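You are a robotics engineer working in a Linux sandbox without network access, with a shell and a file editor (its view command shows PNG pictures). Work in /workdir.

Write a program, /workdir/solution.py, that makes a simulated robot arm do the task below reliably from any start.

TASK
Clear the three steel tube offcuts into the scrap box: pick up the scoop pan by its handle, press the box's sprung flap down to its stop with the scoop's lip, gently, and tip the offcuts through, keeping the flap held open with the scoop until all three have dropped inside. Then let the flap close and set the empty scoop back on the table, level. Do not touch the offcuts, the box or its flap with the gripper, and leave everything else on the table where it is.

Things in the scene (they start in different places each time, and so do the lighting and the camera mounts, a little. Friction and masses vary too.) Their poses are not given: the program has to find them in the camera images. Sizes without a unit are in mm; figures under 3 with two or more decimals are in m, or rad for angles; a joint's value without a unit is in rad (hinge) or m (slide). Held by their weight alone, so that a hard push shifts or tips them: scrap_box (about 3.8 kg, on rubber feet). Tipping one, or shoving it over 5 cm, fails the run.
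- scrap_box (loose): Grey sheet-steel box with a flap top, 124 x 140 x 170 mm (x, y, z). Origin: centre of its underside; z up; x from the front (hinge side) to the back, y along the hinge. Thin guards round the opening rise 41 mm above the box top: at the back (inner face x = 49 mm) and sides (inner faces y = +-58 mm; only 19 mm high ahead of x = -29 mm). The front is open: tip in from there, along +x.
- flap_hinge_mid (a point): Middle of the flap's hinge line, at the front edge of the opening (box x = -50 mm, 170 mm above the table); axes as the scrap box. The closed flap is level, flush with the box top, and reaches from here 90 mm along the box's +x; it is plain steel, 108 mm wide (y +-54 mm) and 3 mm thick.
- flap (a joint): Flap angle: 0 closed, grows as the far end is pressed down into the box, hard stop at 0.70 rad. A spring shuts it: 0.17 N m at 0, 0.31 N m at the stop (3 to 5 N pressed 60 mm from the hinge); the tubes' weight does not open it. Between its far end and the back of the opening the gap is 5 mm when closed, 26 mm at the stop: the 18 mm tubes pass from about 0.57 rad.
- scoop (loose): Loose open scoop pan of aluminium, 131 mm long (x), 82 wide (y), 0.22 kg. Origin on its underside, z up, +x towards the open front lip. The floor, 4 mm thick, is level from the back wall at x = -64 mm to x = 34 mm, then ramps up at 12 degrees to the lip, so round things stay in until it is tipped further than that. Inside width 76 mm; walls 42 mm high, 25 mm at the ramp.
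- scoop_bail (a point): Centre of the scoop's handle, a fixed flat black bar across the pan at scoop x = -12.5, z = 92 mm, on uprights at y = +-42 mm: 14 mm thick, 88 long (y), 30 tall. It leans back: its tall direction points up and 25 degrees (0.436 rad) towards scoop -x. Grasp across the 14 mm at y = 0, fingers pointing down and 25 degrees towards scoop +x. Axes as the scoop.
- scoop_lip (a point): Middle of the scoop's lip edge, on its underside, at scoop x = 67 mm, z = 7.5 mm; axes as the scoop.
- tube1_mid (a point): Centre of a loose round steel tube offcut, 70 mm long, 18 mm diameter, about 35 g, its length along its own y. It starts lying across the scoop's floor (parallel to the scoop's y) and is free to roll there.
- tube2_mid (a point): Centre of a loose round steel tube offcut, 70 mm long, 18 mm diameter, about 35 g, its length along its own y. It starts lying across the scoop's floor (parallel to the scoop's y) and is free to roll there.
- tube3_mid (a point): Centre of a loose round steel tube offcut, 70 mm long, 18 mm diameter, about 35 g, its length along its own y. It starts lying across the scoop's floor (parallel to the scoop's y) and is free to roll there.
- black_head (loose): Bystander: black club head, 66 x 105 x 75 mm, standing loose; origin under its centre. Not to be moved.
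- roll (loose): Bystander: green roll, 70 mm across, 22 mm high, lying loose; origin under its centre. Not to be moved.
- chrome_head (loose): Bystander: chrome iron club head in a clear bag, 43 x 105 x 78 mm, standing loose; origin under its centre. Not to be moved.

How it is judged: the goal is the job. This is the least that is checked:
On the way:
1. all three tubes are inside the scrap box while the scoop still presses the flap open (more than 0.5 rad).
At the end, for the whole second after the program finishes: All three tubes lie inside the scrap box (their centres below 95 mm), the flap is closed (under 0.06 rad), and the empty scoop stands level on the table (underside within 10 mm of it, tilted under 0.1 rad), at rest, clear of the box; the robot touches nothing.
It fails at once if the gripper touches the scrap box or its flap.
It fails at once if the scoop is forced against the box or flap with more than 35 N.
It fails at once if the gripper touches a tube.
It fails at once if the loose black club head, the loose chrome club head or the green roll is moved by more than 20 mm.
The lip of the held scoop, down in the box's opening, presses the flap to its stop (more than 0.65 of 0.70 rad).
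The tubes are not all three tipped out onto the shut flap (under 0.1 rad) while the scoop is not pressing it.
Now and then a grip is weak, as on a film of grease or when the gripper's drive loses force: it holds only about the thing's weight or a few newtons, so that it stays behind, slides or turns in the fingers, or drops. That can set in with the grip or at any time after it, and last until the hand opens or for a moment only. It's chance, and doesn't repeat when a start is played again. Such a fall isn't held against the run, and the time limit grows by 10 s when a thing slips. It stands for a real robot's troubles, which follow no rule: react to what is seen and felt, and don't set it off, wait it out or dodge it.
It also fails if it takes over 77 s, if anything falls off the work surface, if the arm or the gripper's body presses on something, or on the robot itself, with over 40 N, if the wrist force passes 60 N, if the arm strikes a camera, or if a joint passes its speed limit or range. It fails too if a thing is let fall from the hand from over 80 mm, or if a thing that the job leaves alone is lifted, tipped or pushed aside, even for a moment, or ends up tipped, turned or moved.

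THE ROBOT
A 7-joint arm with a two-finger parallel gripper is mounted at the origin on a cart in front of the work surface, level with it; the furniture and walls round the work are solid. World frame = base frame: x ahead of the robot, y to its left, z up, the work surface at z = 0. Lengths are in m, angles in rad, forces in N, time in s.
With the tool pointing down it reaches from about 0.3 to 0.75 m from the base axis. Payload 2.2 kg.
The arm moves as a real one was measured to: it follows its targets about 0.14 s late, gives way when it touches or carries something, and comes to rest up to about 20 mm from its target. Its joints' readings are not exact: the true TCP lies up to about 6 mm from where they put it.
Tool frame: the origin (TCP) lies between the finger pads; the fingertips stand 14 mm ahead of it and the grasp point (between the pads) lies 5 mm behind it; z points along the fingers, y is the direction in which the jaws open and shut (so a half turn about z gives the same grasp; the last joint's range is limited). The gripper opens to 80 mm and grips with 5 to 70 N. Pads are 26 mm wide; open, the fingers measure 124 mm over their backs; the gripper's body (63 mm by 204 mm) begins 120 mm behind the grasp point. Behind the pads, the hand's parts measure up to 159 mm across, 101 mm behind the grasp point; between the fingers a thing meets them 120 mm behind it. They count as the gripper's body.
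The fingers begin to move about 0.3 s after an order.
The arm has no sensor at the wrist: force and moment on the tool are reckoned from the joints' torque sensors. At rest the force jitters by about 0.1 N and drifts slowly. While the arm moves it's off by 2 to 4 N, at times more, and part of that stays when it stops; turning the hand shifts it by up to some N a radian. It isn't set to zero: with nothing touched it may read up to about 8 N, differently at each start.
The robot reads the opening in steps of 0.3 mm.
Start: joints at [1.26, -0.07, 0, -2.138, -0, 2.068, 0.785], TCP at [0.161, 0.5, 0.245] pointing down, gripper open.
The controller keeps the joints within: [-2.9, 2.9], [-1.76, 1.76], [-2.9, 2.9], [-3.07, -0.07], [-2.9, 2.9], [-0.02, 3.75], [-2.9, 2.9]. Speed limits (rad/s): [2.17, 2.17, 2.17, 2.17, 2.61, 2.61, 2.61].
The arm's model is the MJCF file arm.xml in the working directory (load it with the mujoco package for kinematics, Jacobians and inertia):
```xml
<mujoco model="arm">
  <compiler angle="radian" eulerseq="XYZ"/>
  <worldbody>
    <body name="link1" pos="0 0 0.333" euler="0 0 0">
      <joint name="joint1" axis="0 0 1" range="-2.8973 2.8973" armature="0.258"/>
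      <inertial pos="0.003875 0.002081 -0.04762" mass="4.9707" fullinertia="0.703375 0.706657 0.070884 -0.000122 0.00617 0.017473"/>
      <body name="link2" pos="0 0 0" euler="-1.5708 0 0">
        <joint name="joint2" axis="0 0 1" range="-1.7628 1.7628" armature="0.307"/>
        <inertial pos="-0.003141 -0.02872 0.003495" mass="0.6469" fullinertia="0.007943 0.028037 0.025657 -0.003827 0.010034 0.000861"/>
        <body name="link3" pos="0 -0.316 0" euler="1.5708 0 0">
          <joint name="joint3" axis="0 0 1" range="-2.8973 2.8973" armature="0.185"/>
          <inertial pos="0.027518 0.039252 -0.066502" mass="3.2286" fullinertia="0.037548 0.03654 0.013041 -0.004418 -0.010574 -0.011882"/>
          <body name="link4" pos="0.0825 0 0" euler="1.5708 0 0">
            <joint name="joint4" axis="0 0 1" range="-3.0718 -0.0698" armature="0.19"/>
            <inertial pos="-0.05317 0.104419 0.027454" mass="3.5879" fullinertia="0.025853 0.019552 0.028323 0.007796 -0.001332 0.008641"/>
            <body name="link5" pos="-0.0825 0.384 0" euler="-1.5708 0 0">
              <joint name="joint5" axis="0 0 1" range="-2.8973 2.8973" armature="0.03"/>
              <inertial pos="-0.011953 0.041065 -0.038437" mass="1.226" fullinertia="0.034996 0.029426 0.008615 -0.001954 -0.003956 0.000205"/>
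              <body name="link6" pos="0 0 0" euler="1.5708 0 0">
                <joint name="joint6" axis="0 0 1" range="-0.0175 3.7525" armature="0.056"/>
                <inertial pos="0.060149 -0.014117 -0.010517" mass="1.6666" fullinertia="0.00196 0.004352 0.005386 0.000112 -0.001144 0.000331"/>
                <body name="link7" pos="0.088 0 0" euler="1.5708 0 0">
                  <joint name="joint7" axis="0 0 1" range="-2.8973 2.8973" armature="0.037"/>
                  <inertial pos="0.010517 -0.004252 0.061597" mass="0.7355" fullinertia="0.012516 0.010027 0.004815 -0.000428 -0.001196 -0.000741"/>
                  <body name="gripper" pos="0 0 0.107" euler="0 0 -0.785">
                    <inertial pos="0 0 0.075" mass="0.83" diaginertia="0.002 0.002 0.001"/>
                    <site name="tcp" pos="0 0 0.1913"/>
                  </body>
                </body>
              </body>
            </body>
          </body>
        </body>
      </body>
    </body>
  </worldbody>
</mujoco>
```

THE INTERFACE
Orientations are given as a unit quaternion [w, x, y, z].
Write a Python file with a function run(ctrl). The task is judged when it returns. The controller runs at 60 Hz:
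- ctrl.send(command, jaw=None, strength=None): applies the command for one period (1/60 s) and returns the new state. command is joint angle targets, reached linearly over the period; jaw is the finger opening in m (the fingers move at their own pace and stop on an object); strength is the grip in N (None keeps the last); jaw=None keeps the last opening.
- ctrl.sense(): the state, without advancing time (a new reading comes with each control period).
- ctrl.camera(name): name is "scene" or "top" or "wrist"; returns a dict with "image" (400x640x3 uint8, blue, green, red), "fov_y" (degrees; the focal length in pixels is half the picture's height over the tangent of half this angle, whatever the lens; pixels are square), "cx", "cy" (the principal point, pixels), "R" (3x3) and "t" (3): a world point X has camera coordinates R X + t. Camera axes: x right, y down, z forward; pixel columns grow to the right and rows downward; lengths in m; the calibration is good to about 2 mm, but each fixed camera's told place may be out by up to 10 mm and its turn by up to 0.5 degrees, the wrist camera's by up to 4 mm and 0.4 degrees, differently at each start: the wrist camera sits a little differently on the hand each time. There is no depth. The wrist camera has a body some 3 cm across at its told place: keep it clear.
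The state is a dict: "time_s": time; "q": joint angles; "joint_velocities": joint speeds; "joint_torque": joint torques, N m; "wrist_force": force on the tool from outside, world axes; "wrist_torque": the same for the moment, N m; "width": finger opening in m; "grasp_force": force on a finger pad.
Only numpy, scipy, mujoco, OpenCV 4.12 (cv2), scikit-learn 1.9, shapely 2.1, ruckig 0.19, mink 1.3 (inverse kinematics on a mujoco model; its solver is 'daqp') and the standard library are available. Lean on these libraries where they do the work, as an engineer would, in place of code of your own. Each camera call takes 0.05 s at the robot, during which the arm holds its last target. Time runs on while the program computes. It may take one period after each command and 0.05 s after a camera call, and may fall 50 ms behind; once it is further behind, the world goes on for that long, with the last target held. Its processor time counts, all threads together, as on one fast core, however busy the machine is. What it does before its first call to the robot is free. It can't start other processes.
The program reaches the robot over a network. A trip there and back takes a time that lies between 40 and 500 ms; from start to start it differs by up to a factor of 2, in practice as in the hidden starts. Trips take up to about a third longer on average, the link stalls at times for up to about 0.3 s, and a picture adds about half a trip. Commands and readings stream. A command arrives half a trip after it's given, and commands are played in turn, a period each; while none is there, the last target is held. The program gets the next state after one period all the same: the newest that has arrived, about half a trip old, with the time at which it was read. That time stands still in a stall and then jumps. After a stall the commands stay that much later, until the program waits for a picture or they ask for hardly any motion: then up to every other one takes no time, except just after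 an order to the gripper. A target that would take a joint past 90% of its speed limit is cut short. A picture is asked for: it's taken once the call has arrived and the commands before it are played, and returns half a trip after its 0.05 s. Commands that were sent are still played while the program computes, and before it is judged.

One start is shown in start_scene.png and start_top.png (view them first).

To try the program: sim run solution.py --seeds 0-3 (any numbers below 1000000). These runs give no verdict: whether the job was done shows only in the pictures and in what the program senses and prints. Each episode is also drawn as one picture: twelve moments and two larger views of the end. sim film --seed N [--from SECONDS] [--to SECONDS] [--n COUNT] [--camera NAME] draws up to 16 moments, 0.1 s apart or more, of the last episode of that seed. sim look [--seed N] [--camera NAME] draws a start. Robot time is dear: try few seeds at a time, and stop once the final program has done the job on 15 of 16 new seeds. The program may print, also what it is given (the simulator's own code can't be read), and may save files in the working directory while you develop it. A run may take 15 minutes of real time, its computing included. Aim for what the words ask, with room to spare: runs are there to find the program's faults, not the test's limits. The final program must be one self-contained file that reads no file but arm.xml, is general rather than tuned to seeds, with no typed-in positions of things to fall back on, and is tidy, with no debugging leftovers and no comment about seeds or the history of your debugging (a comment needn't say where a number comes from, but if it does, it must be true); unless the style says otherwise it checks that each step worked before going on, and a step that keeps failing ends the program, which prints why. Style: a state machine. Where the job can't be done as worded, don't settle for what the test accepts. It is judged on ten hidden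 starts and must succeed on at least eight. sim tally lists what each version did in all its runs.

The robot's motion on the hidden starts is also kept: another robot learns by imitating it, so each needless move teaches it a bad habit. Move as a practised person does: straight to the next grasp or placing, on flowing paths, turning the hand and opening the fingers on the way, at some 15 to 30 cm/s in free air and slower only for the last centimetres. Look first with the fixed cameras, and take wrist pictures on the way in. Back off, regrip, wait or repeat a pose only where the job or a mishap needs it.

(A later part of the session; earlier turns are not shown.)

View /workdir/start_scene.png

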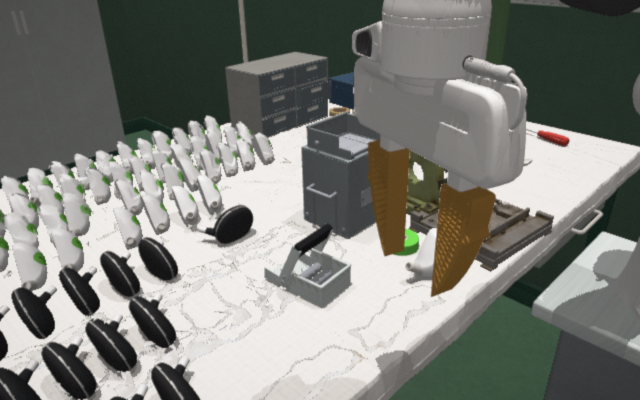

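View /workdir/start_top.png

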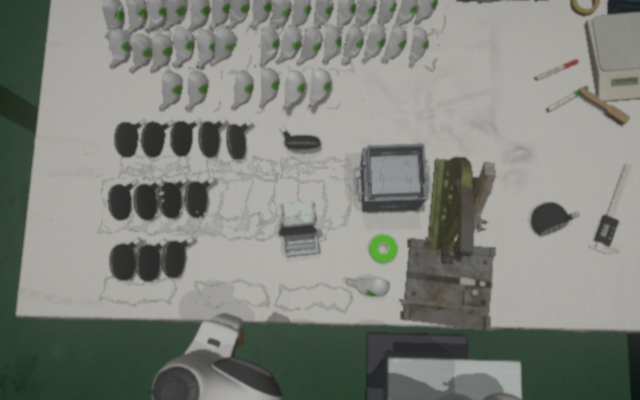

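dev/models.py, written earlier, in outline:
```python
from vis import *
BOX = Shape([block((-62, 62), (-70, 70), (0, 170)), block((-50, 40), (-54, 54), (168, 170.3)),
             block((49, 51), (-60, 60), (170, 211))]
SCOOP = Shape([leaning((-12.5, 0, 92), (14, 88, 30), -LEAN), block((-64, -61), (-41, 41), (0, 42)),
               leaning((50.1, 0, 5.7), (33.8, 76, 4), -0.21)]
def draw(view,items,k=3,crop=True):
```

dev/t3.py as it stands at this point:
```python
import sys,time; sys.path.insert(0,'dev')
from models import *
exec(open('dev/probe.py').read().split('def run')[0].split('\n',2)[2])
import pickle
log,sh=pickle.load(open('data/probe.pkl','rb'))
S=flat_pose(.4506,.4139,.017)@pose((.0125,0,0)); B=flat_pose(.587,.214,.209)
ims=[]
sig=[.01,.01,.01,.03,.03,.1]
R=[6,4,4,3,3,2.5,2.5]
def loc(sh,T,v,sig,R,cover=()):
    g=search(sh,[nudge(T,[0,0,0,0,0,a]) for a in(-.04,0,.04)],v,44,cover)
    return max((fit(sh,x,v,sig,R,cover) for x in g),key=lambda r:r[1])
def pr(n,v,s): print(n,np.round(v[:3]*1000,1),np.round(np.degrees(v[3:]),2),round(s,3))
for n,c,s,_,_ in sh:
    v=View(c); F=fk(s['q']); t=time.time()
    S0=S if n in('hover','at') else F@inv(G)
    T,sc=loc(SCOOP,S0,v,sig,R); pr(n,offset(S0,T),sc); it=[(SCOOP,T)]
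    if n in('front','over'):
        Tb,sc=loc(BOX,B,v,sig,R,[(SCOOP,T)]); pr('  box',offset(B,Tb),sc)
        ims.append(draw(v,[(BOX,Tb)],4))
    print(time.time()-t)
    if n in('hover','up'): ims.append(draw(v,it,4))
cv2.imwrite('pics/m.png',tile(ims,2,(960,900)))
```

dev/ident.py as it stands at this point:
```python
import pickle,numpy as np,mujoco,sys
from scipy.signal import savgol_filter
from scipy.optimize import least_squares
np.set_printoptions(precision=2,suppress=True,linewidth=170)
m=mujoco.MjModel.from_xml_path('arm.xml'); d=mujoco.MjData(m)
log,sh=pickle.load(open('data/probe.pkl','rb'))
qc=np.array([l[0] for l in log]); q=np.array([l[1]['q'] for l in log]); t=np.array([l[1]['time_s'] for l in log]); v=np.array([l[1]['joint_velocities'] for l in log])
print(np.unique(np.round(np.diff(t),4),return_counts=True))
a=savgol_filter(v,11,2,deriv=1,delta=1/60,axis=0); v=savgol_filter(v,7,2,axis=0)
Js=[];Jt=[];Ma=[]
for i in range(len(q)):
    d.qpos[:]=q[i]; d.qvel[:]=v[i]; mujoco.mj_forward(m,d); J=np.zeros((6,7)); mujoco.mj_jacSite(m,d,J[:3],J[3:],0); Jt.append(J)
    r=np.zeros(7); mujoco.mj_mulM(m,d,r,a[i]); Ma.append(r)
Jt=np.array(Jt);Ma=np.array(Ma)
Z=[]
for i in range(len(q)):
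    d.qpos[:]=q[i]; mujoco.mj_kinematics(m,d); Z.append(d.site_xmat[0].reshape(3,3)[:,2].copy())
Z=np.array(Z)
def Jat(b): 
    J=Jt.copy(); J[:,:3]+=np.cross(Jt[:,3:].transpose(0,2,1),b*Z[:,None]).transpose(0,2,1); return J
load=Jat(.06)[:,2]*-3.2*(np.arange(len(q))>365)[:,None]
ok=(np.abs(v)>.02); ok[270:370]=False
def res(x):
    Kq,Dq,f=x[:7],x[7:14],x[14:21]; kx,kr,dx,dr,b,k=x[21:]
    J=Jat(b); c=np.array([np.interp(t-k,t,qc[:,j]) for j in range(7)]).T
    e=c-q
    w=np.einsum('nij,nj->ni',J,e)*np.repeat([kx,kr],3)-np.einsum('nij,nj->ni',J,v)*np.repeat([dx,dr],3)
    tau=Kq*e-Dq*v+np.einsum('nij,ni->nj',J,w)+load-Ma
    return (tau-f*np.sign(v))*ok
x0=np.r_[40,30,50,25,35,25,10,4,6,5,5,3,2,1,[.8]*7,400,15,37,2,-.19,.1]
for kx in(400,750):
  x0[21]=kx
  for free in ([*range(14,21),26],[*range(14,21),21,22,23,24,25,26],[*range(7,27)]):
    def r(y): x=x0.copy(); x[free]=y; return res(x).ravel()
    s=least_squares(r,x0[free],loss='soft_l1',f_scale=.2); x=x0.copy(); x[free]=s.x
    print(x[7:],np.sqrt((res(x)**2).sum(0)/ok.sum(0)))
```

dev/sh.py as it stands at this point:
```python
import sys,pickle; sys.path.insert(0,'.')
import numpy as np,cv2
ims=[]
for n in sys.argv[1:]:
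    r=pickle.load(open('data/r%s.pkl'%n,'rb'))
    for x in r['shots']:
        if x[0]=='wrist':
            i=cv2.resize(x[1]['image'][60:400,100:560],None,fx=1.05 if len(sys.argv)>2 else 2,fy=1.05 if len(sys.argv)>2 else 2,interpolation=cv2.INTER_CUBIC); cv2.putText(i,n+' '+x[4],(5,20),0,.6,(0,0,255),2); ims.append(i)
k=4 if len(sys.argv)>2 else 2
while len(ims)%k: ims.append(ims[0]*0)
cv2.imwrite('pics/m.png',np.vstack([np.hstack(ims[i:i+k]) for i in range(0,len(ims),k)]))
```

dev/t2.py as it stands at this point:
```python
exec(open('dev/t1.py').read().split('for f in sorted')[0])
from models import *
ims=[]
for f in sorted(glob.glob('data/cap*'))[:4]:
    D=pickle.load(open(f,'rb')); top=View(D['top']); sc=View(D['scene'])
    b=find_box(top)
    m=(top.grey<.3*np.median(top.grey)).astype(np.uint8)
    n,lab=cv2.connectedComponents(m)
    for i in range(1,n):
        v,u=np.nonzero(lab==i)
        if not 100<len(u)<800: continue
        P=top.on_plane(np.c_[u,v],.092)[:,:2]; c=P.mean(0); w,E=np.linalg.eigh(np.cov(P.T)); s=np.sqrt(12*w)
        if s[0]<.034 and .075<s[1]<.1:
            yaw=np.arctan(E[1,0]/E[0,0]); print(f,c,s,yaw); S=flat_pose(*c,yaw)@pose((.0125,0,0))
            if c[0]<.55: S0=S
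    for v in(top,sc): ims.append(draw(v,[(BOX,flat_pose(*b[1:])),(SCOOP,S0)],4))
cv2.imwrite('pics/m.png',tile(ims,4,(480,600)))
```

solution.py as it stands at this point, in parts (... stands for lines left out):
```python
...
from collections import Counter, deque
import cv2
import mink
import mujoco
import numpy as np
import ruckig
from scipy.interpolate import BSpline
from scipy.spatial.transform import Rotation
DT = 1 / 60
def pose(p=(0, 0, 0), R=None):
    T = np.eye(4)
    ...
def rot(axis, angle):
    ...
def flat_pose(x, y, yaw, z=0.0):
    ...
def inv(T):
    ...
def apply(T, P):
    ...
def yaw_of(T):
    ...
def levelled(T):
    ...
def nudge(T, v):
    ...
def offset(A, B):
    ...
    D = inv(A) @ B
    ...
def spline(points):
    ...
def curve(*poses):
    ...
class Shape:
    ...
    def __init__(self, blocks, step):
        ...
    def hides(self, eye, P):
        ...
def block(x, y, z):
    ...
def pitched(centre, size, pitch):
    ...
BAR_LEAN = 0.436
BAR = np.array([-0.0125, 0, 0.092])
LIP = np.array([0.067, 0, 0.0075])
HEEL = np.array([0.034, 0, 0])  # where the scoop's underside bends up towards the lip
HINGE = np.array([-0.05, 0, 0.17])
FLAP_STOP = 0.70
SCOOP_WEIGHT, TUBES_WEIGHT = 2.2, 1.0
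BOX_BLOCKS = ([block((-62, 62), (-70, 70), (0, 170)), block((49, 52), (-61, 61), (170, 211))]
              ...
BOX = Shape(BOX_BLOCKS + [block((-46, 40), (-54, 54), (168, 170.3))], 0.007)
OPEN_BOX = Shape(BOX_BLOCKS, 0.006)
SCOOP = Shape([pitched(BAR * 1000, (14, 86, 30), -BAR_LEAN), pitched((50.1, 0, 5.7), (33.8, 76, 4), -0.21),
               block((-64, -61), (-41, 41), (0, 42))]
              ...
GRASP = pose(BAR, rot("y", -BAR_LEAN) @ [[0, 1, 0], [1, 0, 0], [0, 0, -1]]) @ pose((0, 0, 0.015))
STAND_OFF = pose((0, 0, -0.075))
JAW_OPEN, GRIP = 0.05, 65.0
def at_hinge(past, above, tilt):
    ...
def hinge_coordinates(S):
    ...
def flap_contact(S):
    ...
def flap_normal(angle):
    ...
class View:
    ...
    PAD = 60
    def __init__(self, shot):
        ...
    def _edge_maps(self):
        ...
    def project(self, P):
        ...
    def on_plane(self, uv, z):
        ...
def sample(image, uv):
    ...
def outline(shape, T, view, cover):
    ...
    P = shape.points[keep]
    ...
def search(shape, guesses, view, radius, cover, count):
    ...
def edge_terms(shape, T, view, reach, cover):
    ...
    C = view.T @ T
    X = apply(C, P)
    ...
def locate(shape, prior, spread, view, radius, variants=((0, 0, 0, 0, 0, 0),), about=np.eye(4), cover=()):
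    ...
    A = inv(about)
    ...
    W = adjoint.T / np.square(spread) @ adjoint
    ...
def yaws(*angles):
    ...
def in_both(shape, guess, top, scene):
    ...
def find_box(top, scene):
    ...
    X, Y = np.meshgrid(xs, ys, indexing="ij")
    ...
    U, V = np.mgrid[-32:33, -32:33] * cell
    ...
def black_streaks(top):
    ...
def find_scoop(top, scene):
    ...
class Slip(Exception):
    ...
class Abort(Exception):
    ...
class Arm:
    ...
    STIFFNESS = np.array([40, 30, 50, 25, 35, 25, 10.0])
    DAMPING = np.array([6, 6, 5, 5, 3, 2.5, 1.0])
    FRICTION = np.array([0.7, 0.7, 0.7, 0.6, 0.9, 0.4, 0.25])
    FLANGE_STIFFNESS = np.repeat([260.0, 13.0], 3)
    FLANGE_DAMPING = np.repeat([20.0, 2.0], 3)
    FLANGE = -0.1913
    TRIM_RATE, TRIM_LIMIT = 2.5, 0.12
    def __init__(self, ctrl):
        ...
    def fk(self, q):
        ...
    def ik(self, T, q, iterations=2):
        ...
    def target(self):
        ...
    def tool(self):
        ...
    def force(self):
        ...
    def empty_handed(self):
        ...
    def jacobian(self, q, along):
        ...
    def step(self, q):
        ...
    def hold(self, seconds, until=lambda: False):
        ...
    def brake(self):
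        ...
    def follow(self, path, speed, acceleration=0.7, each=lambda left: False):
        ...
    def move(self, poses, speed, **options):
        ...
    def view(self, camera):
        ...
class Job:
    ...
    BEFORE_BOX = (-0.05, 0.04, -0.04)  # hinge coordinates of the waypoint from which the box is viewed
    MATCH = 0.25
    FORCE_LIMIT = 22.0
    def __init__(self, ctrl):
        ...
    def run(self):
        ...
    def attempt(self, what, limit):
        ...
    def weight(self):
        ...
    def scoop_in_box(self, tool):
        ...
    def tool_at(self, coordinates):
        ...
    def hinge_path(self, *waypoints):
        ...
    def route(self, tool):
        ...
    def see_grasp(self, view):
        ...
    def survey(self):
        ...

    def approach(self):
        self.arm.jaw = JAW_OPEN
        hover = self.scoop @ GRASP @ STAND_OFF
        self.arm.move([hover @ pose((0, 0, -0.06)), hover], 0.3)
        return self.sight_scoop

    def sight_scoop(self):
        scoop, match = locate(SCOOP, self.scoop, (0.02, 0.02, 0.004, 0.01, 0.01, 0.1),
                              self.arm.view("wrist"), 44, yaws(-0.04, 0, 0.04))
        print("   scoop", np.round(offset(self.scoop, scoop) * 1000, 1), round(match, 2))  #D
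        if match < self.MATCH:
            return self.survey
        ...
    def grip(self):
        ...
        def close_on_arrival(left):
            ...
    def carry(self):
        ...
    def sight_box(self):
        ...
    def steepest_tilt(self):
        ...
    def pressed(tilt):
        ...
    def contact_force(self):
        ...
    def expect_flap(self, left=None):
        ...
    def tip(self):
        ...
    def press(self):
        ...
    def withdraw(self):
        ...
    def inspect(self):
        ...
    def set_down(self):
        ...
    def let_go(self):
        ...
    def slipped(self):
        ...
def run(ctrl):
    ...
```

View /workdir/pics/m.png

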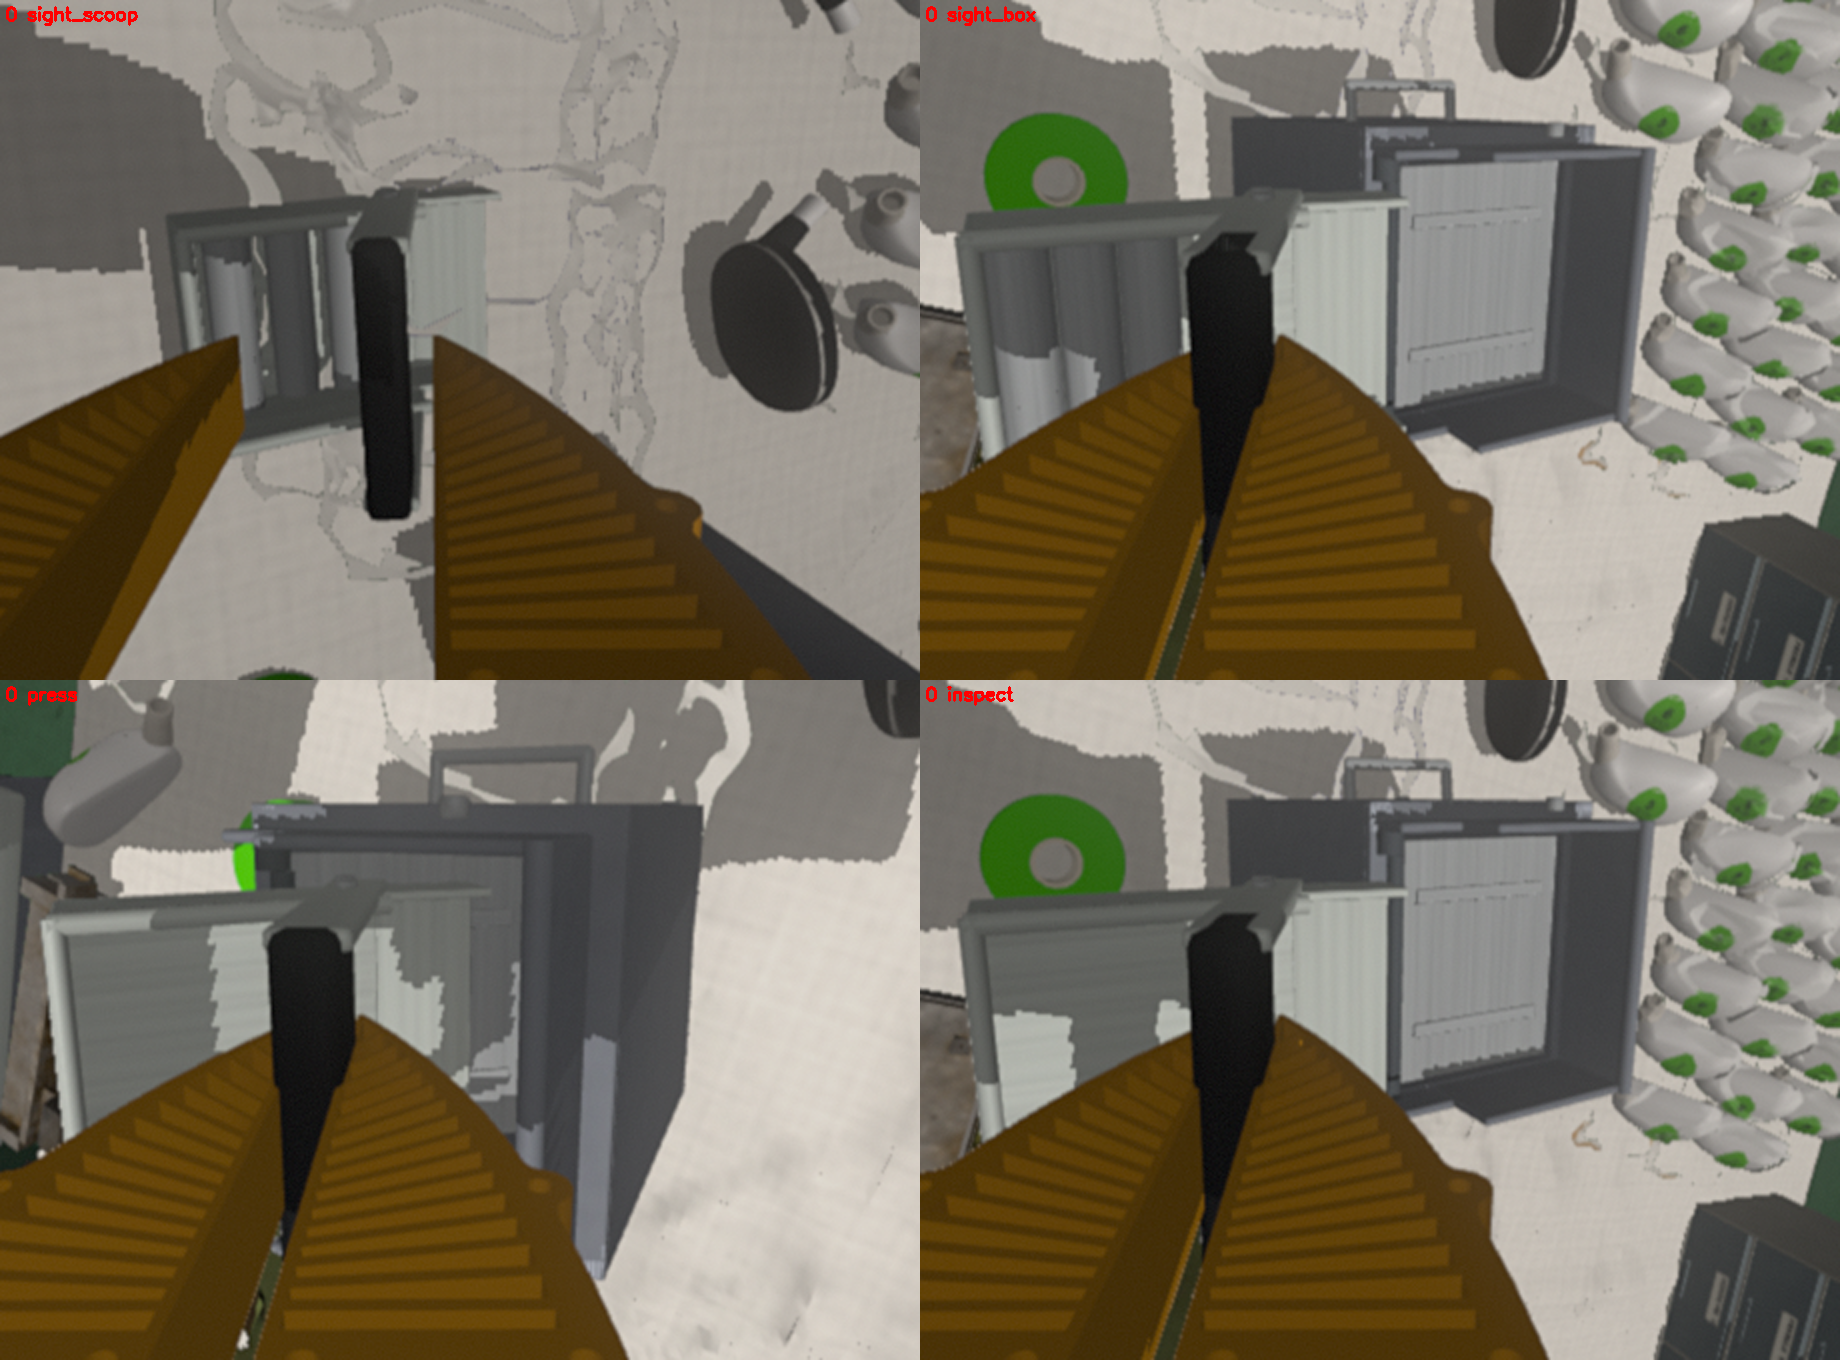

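```bash
cd /workdir; cat > dev/ident2.py <<'E'
import pickle,numpy as np,mujoco,sys
from scipy.signal import savgol_filter
from scipy.optimize import least_squares
np.set_printoptions(precision=2,suppress=True,linewidth=190)
m=mujoco.MjModel.from_xml_path('arm.xml'); d=mujoco.MjData(m)
def prep(qc,S,held,use):
    q=np.array([l['q'] for l in S]); t=np.array([l['time_s'] for l in S]); v=np.array([l['joint_velocities'] for l in S])
    a=savgol_filter(v,9,2,deriv=1,delta=1/60,axis=0); v=savgol_filter(v,5,2,axis=0)
    Jt=[];Ma=[];Z=[]
    for i in range(len(q)):
        d.qpos[:]=q[i]; d.qvel[:]=v[i]; mujoco.mj_forward(m,d); J=np.zeros((6,7)); mujoco.mj_jacSite(m,d,J[:3],J[3:],0); Jt.append(J)
        r=np.zeros(7); mujoco.mj_mulM(m,d,r,a[i]); Ma.append(r); Z.append(d.site_xmat[0].reshape(3,3)[:,2].copy())
    dt=np.r_[0,np.diff(t)]; bad=np.convolve((dt>.06)|(dt==0),np.ones(13),'same')>0
    return dict(qc=qc,q=q,v=v,Jt=np.array(Jt),Ma=np.array(Ma),Z=np.array(Z),held=held,ok=(np.abs(v)>.03)&(use&~bad)[:,None])
D=[]
log,sh=pickle.load(open('data/probe.pkl','rb')); n=np.arange(len(log))
D.append(prep(np.array([l[0] for l in log]),[l[1] for l in log],3.2*(n>365),(n<270)|(n>370)))
for k in sys.argv[1:]:
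    L=pickle.load(open(f'data/r{k}.pkl','rb'))['log']; st=np.array([l['state'] for l in L]); z=np.array([l['load'] for l in L])
    use=np.isin(st,['approach','carry','grip','set_down'])|(np.isin(st,['tip','withdraw'])&(z[:,0]==0))
    for s in('set_down','withdraw'): 
        i=np.nonzero(st==s)[0]
        if s=='set_down': use[i[-50:]]=False
        else: use[i[:50]]=False
    use[np.nonzero(st=='carry')[0][:25]]=False
    D.append(prep(np.array([l['cmd'] for l in L]),L,np.where(np.isin(st,['carry','tip']),3.2,np.where(np.isin(st,['withdraw','set_down']),2.2,0)),use))
def Jat(E,b):
    J=E['Jt'].copy(); J[:,:3]+=np.cross(J[:,3:].transpose(0,2,1),b*E['Z'][:,None]).transpose(0,2,1); return J
def res(x):
    Kq,Dq,f=x[:7],x[7:14],x[14:21]; kx,kr,dx,dr,b,mm=x[21:27]; out=[]
    for E,k in zip(D,x[27:]):
        J=Jat(E,b); n=np.arange(len(J)); c=np.array([np.interp(n-k,n,E['qc'][:,j]) for j in range(7)]).T
        e=c-E['q']; v=E['v']
        w=np.einsum('nij,nj->ni',J,e)*np.repeat([kx,kr],3)-np.einsum('nij,nj->ni',J,v)*np.repeat([dx,dr],3)
        tau=Kq*e-Dq*v+np.einsum('nij,ni->nj',J,w)-Jat(E,.06)[:,2]*E['held'][:,None]-mm*E['Ma']
        out.append((tau-f*np.sign(v))*E['ok'])
    return np.vstack(out)
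ok=np.vstack([E['ok'] for E in D])
x0=np.r_[40,30,50,25,35,25,10,4,6,5,5,3,2,1,[.8]*7,400,15,37,2,-.19,1,[6]*len(D)]; N=len(x0)
for free in ([*range(14,21),*range(27,N)],[*range(14,26),*range(27,N)],[*range(7,26),*range(27,N)],[*range(7,N)]):
    def r(y): x=x0.copy(); x[free]=y; return res(x).ravel()
    s=least_squares(r,x0[free],loss='soft_l1',f_scale=.2); x=x0.copy(); x[free]=s.x
    print(x[7:14],x[14:21],x[21:],np.sqrt((res(x)**2).sum(0)/ok.sum(0)))
E
python dev/ident2.py 0
cat > dev/ov.py <<'E'
import sys,pickle; sys.path.insert(0,'.'); sys.path.insert(0,'dev')
import numpy as np,cv2
from models import draw,tile
from solution import *
class F:
    def sense(x): return dict(q=np.zeros(7),wrist_force=np.zeros(3))
A=Arm(F()); r=pickle.load(open('data/r%s.pkl'%sys.argv[1],'rb')); ims=[]
for n,c,st,i,cur,box,scoop,grasp in r['shots']:
    if n!='wrist': continue
    v=View(c); tool=A.fk(st['q'])
    if cur=='sight_scoop': S,m=locate(SCOOP,scoop,(0.02, 0.02, 0.004, 0.01, 0.01, 0.1),v,44,yaws(-.04,0,.04))
    else: S,m=locate(SCOOP,tool@inv(GRASP),(0.01, 0.003, 0.01, 0.005, 0.05, 0.005),v,20,about=GRASP)
    print(cur,np.round(offset(GRASP,inv(S)@tool)*1000,1),m)
    im=draw(v,[(SCOOP,S)],5); ims.append(im[:900])
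cv2.imwrite('pics/m.png',tile(ims,2,(1000,800)))
E
python dev/ov.py 0
```

View /workdir/pics/m.png

```text
[4. 6. 5. 5. 3. 2. 1.] [0.91 0.82 0.78 1.14 1.1  0.62 0.35] [400.    15.    37.     2.    -0.19   1.     5.33   6.04] [0.4  1.24 0.44 0.7  0.16 0.15 0.08]
[4. 6. 5. 5. 3. 2. 1.] [0.97 0.98 0.74 0.89 1.12 0.57 0.32] [263.13   9.07  21.81   1.49  -0.18   1.     5.24   5.7 ] [0.44 0.6  0.4  0.51 0.15 0.24 0.08]
[6.65 7.28 4.22 6.13 3.87 2.83 1.23] [0.72 0.72 0.96 0.64 1.06 0.44 0.32] [243.66   9.63  20.88   1.58  -0.18   1.     4.46   4.48] [0.32 0.53 0.36 0.42 0.14 0.27 0.09]
[5.65 6.11 2.58 5.53 2.79 2.07 0.92] [0.64 0.79 1.   0.54 1.06 0.49 0.34] [211.93  13.43   9.98   1.62  -0.17   0.63   6.41   6.42] [0.25 0.42 0.33 0.41 0.15 0.2  0.08]
sight_scoop [ 17.7  -7.8 -67.4   4.4 -10.3  29.3] 0.4239035093354962
sight_box [ 7.3  2.1  2.7  0.2  9.4 -0. ] 0.3848525969997225
press [ 4.5  1.3  6.6  0.5 22.2  0.1] 0.3992503523926525
inspect [ 3.3  5.3  2.7 -1.3  4.3 -0. ] 0.39120129459356534
```

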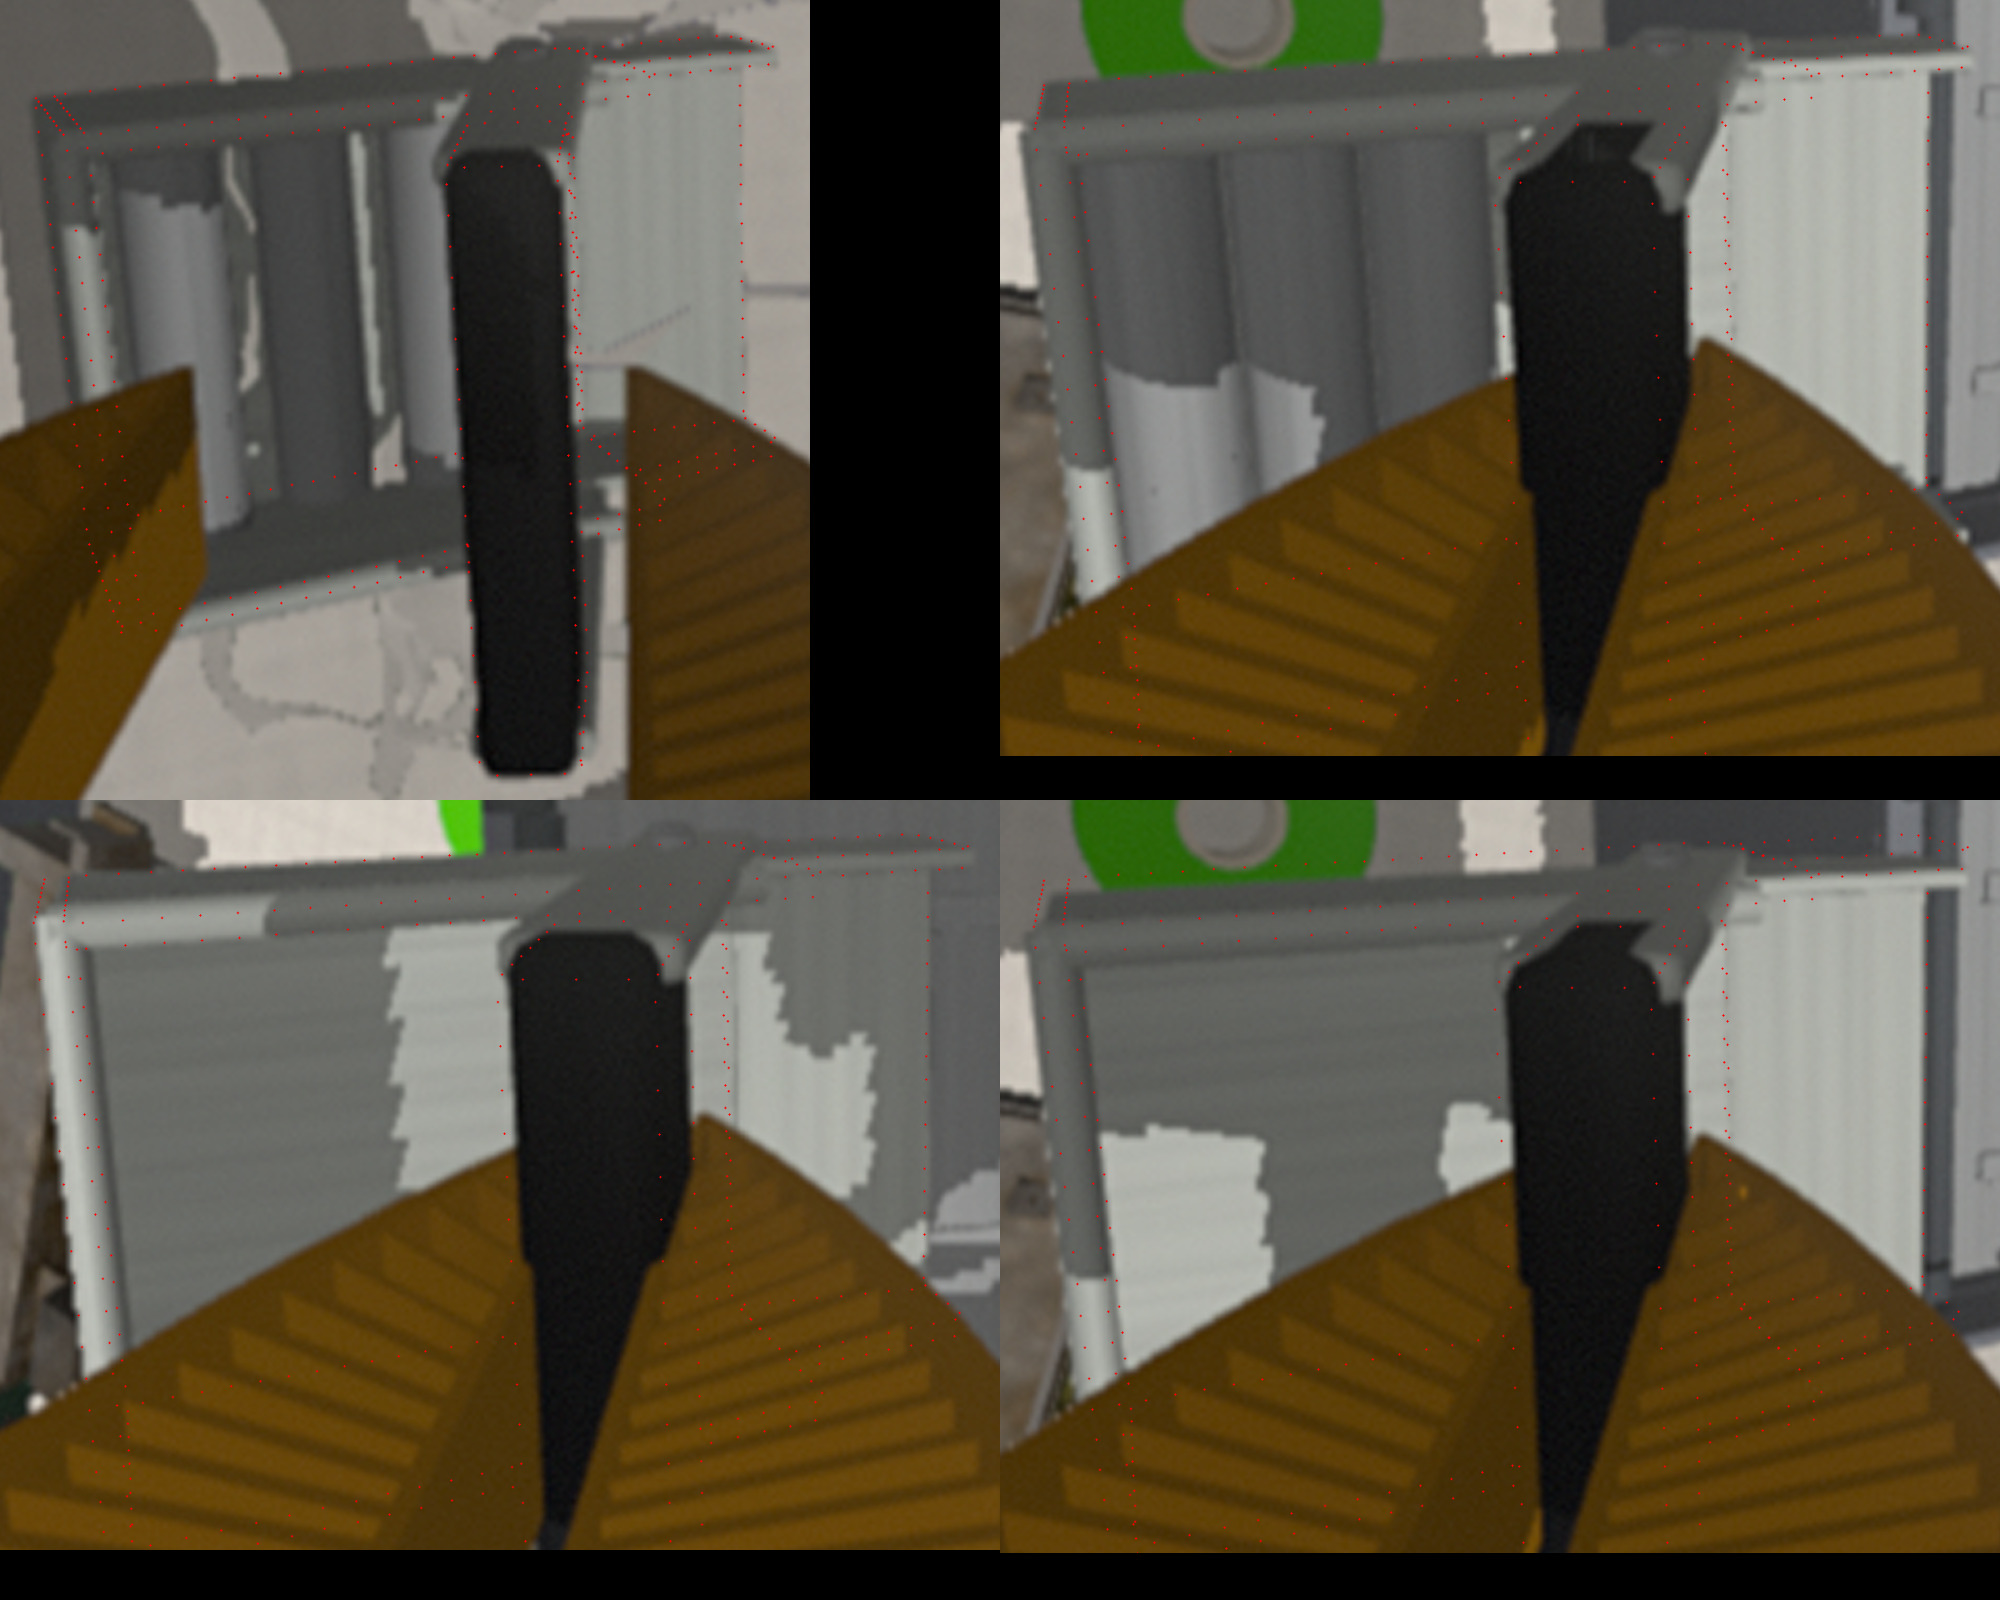

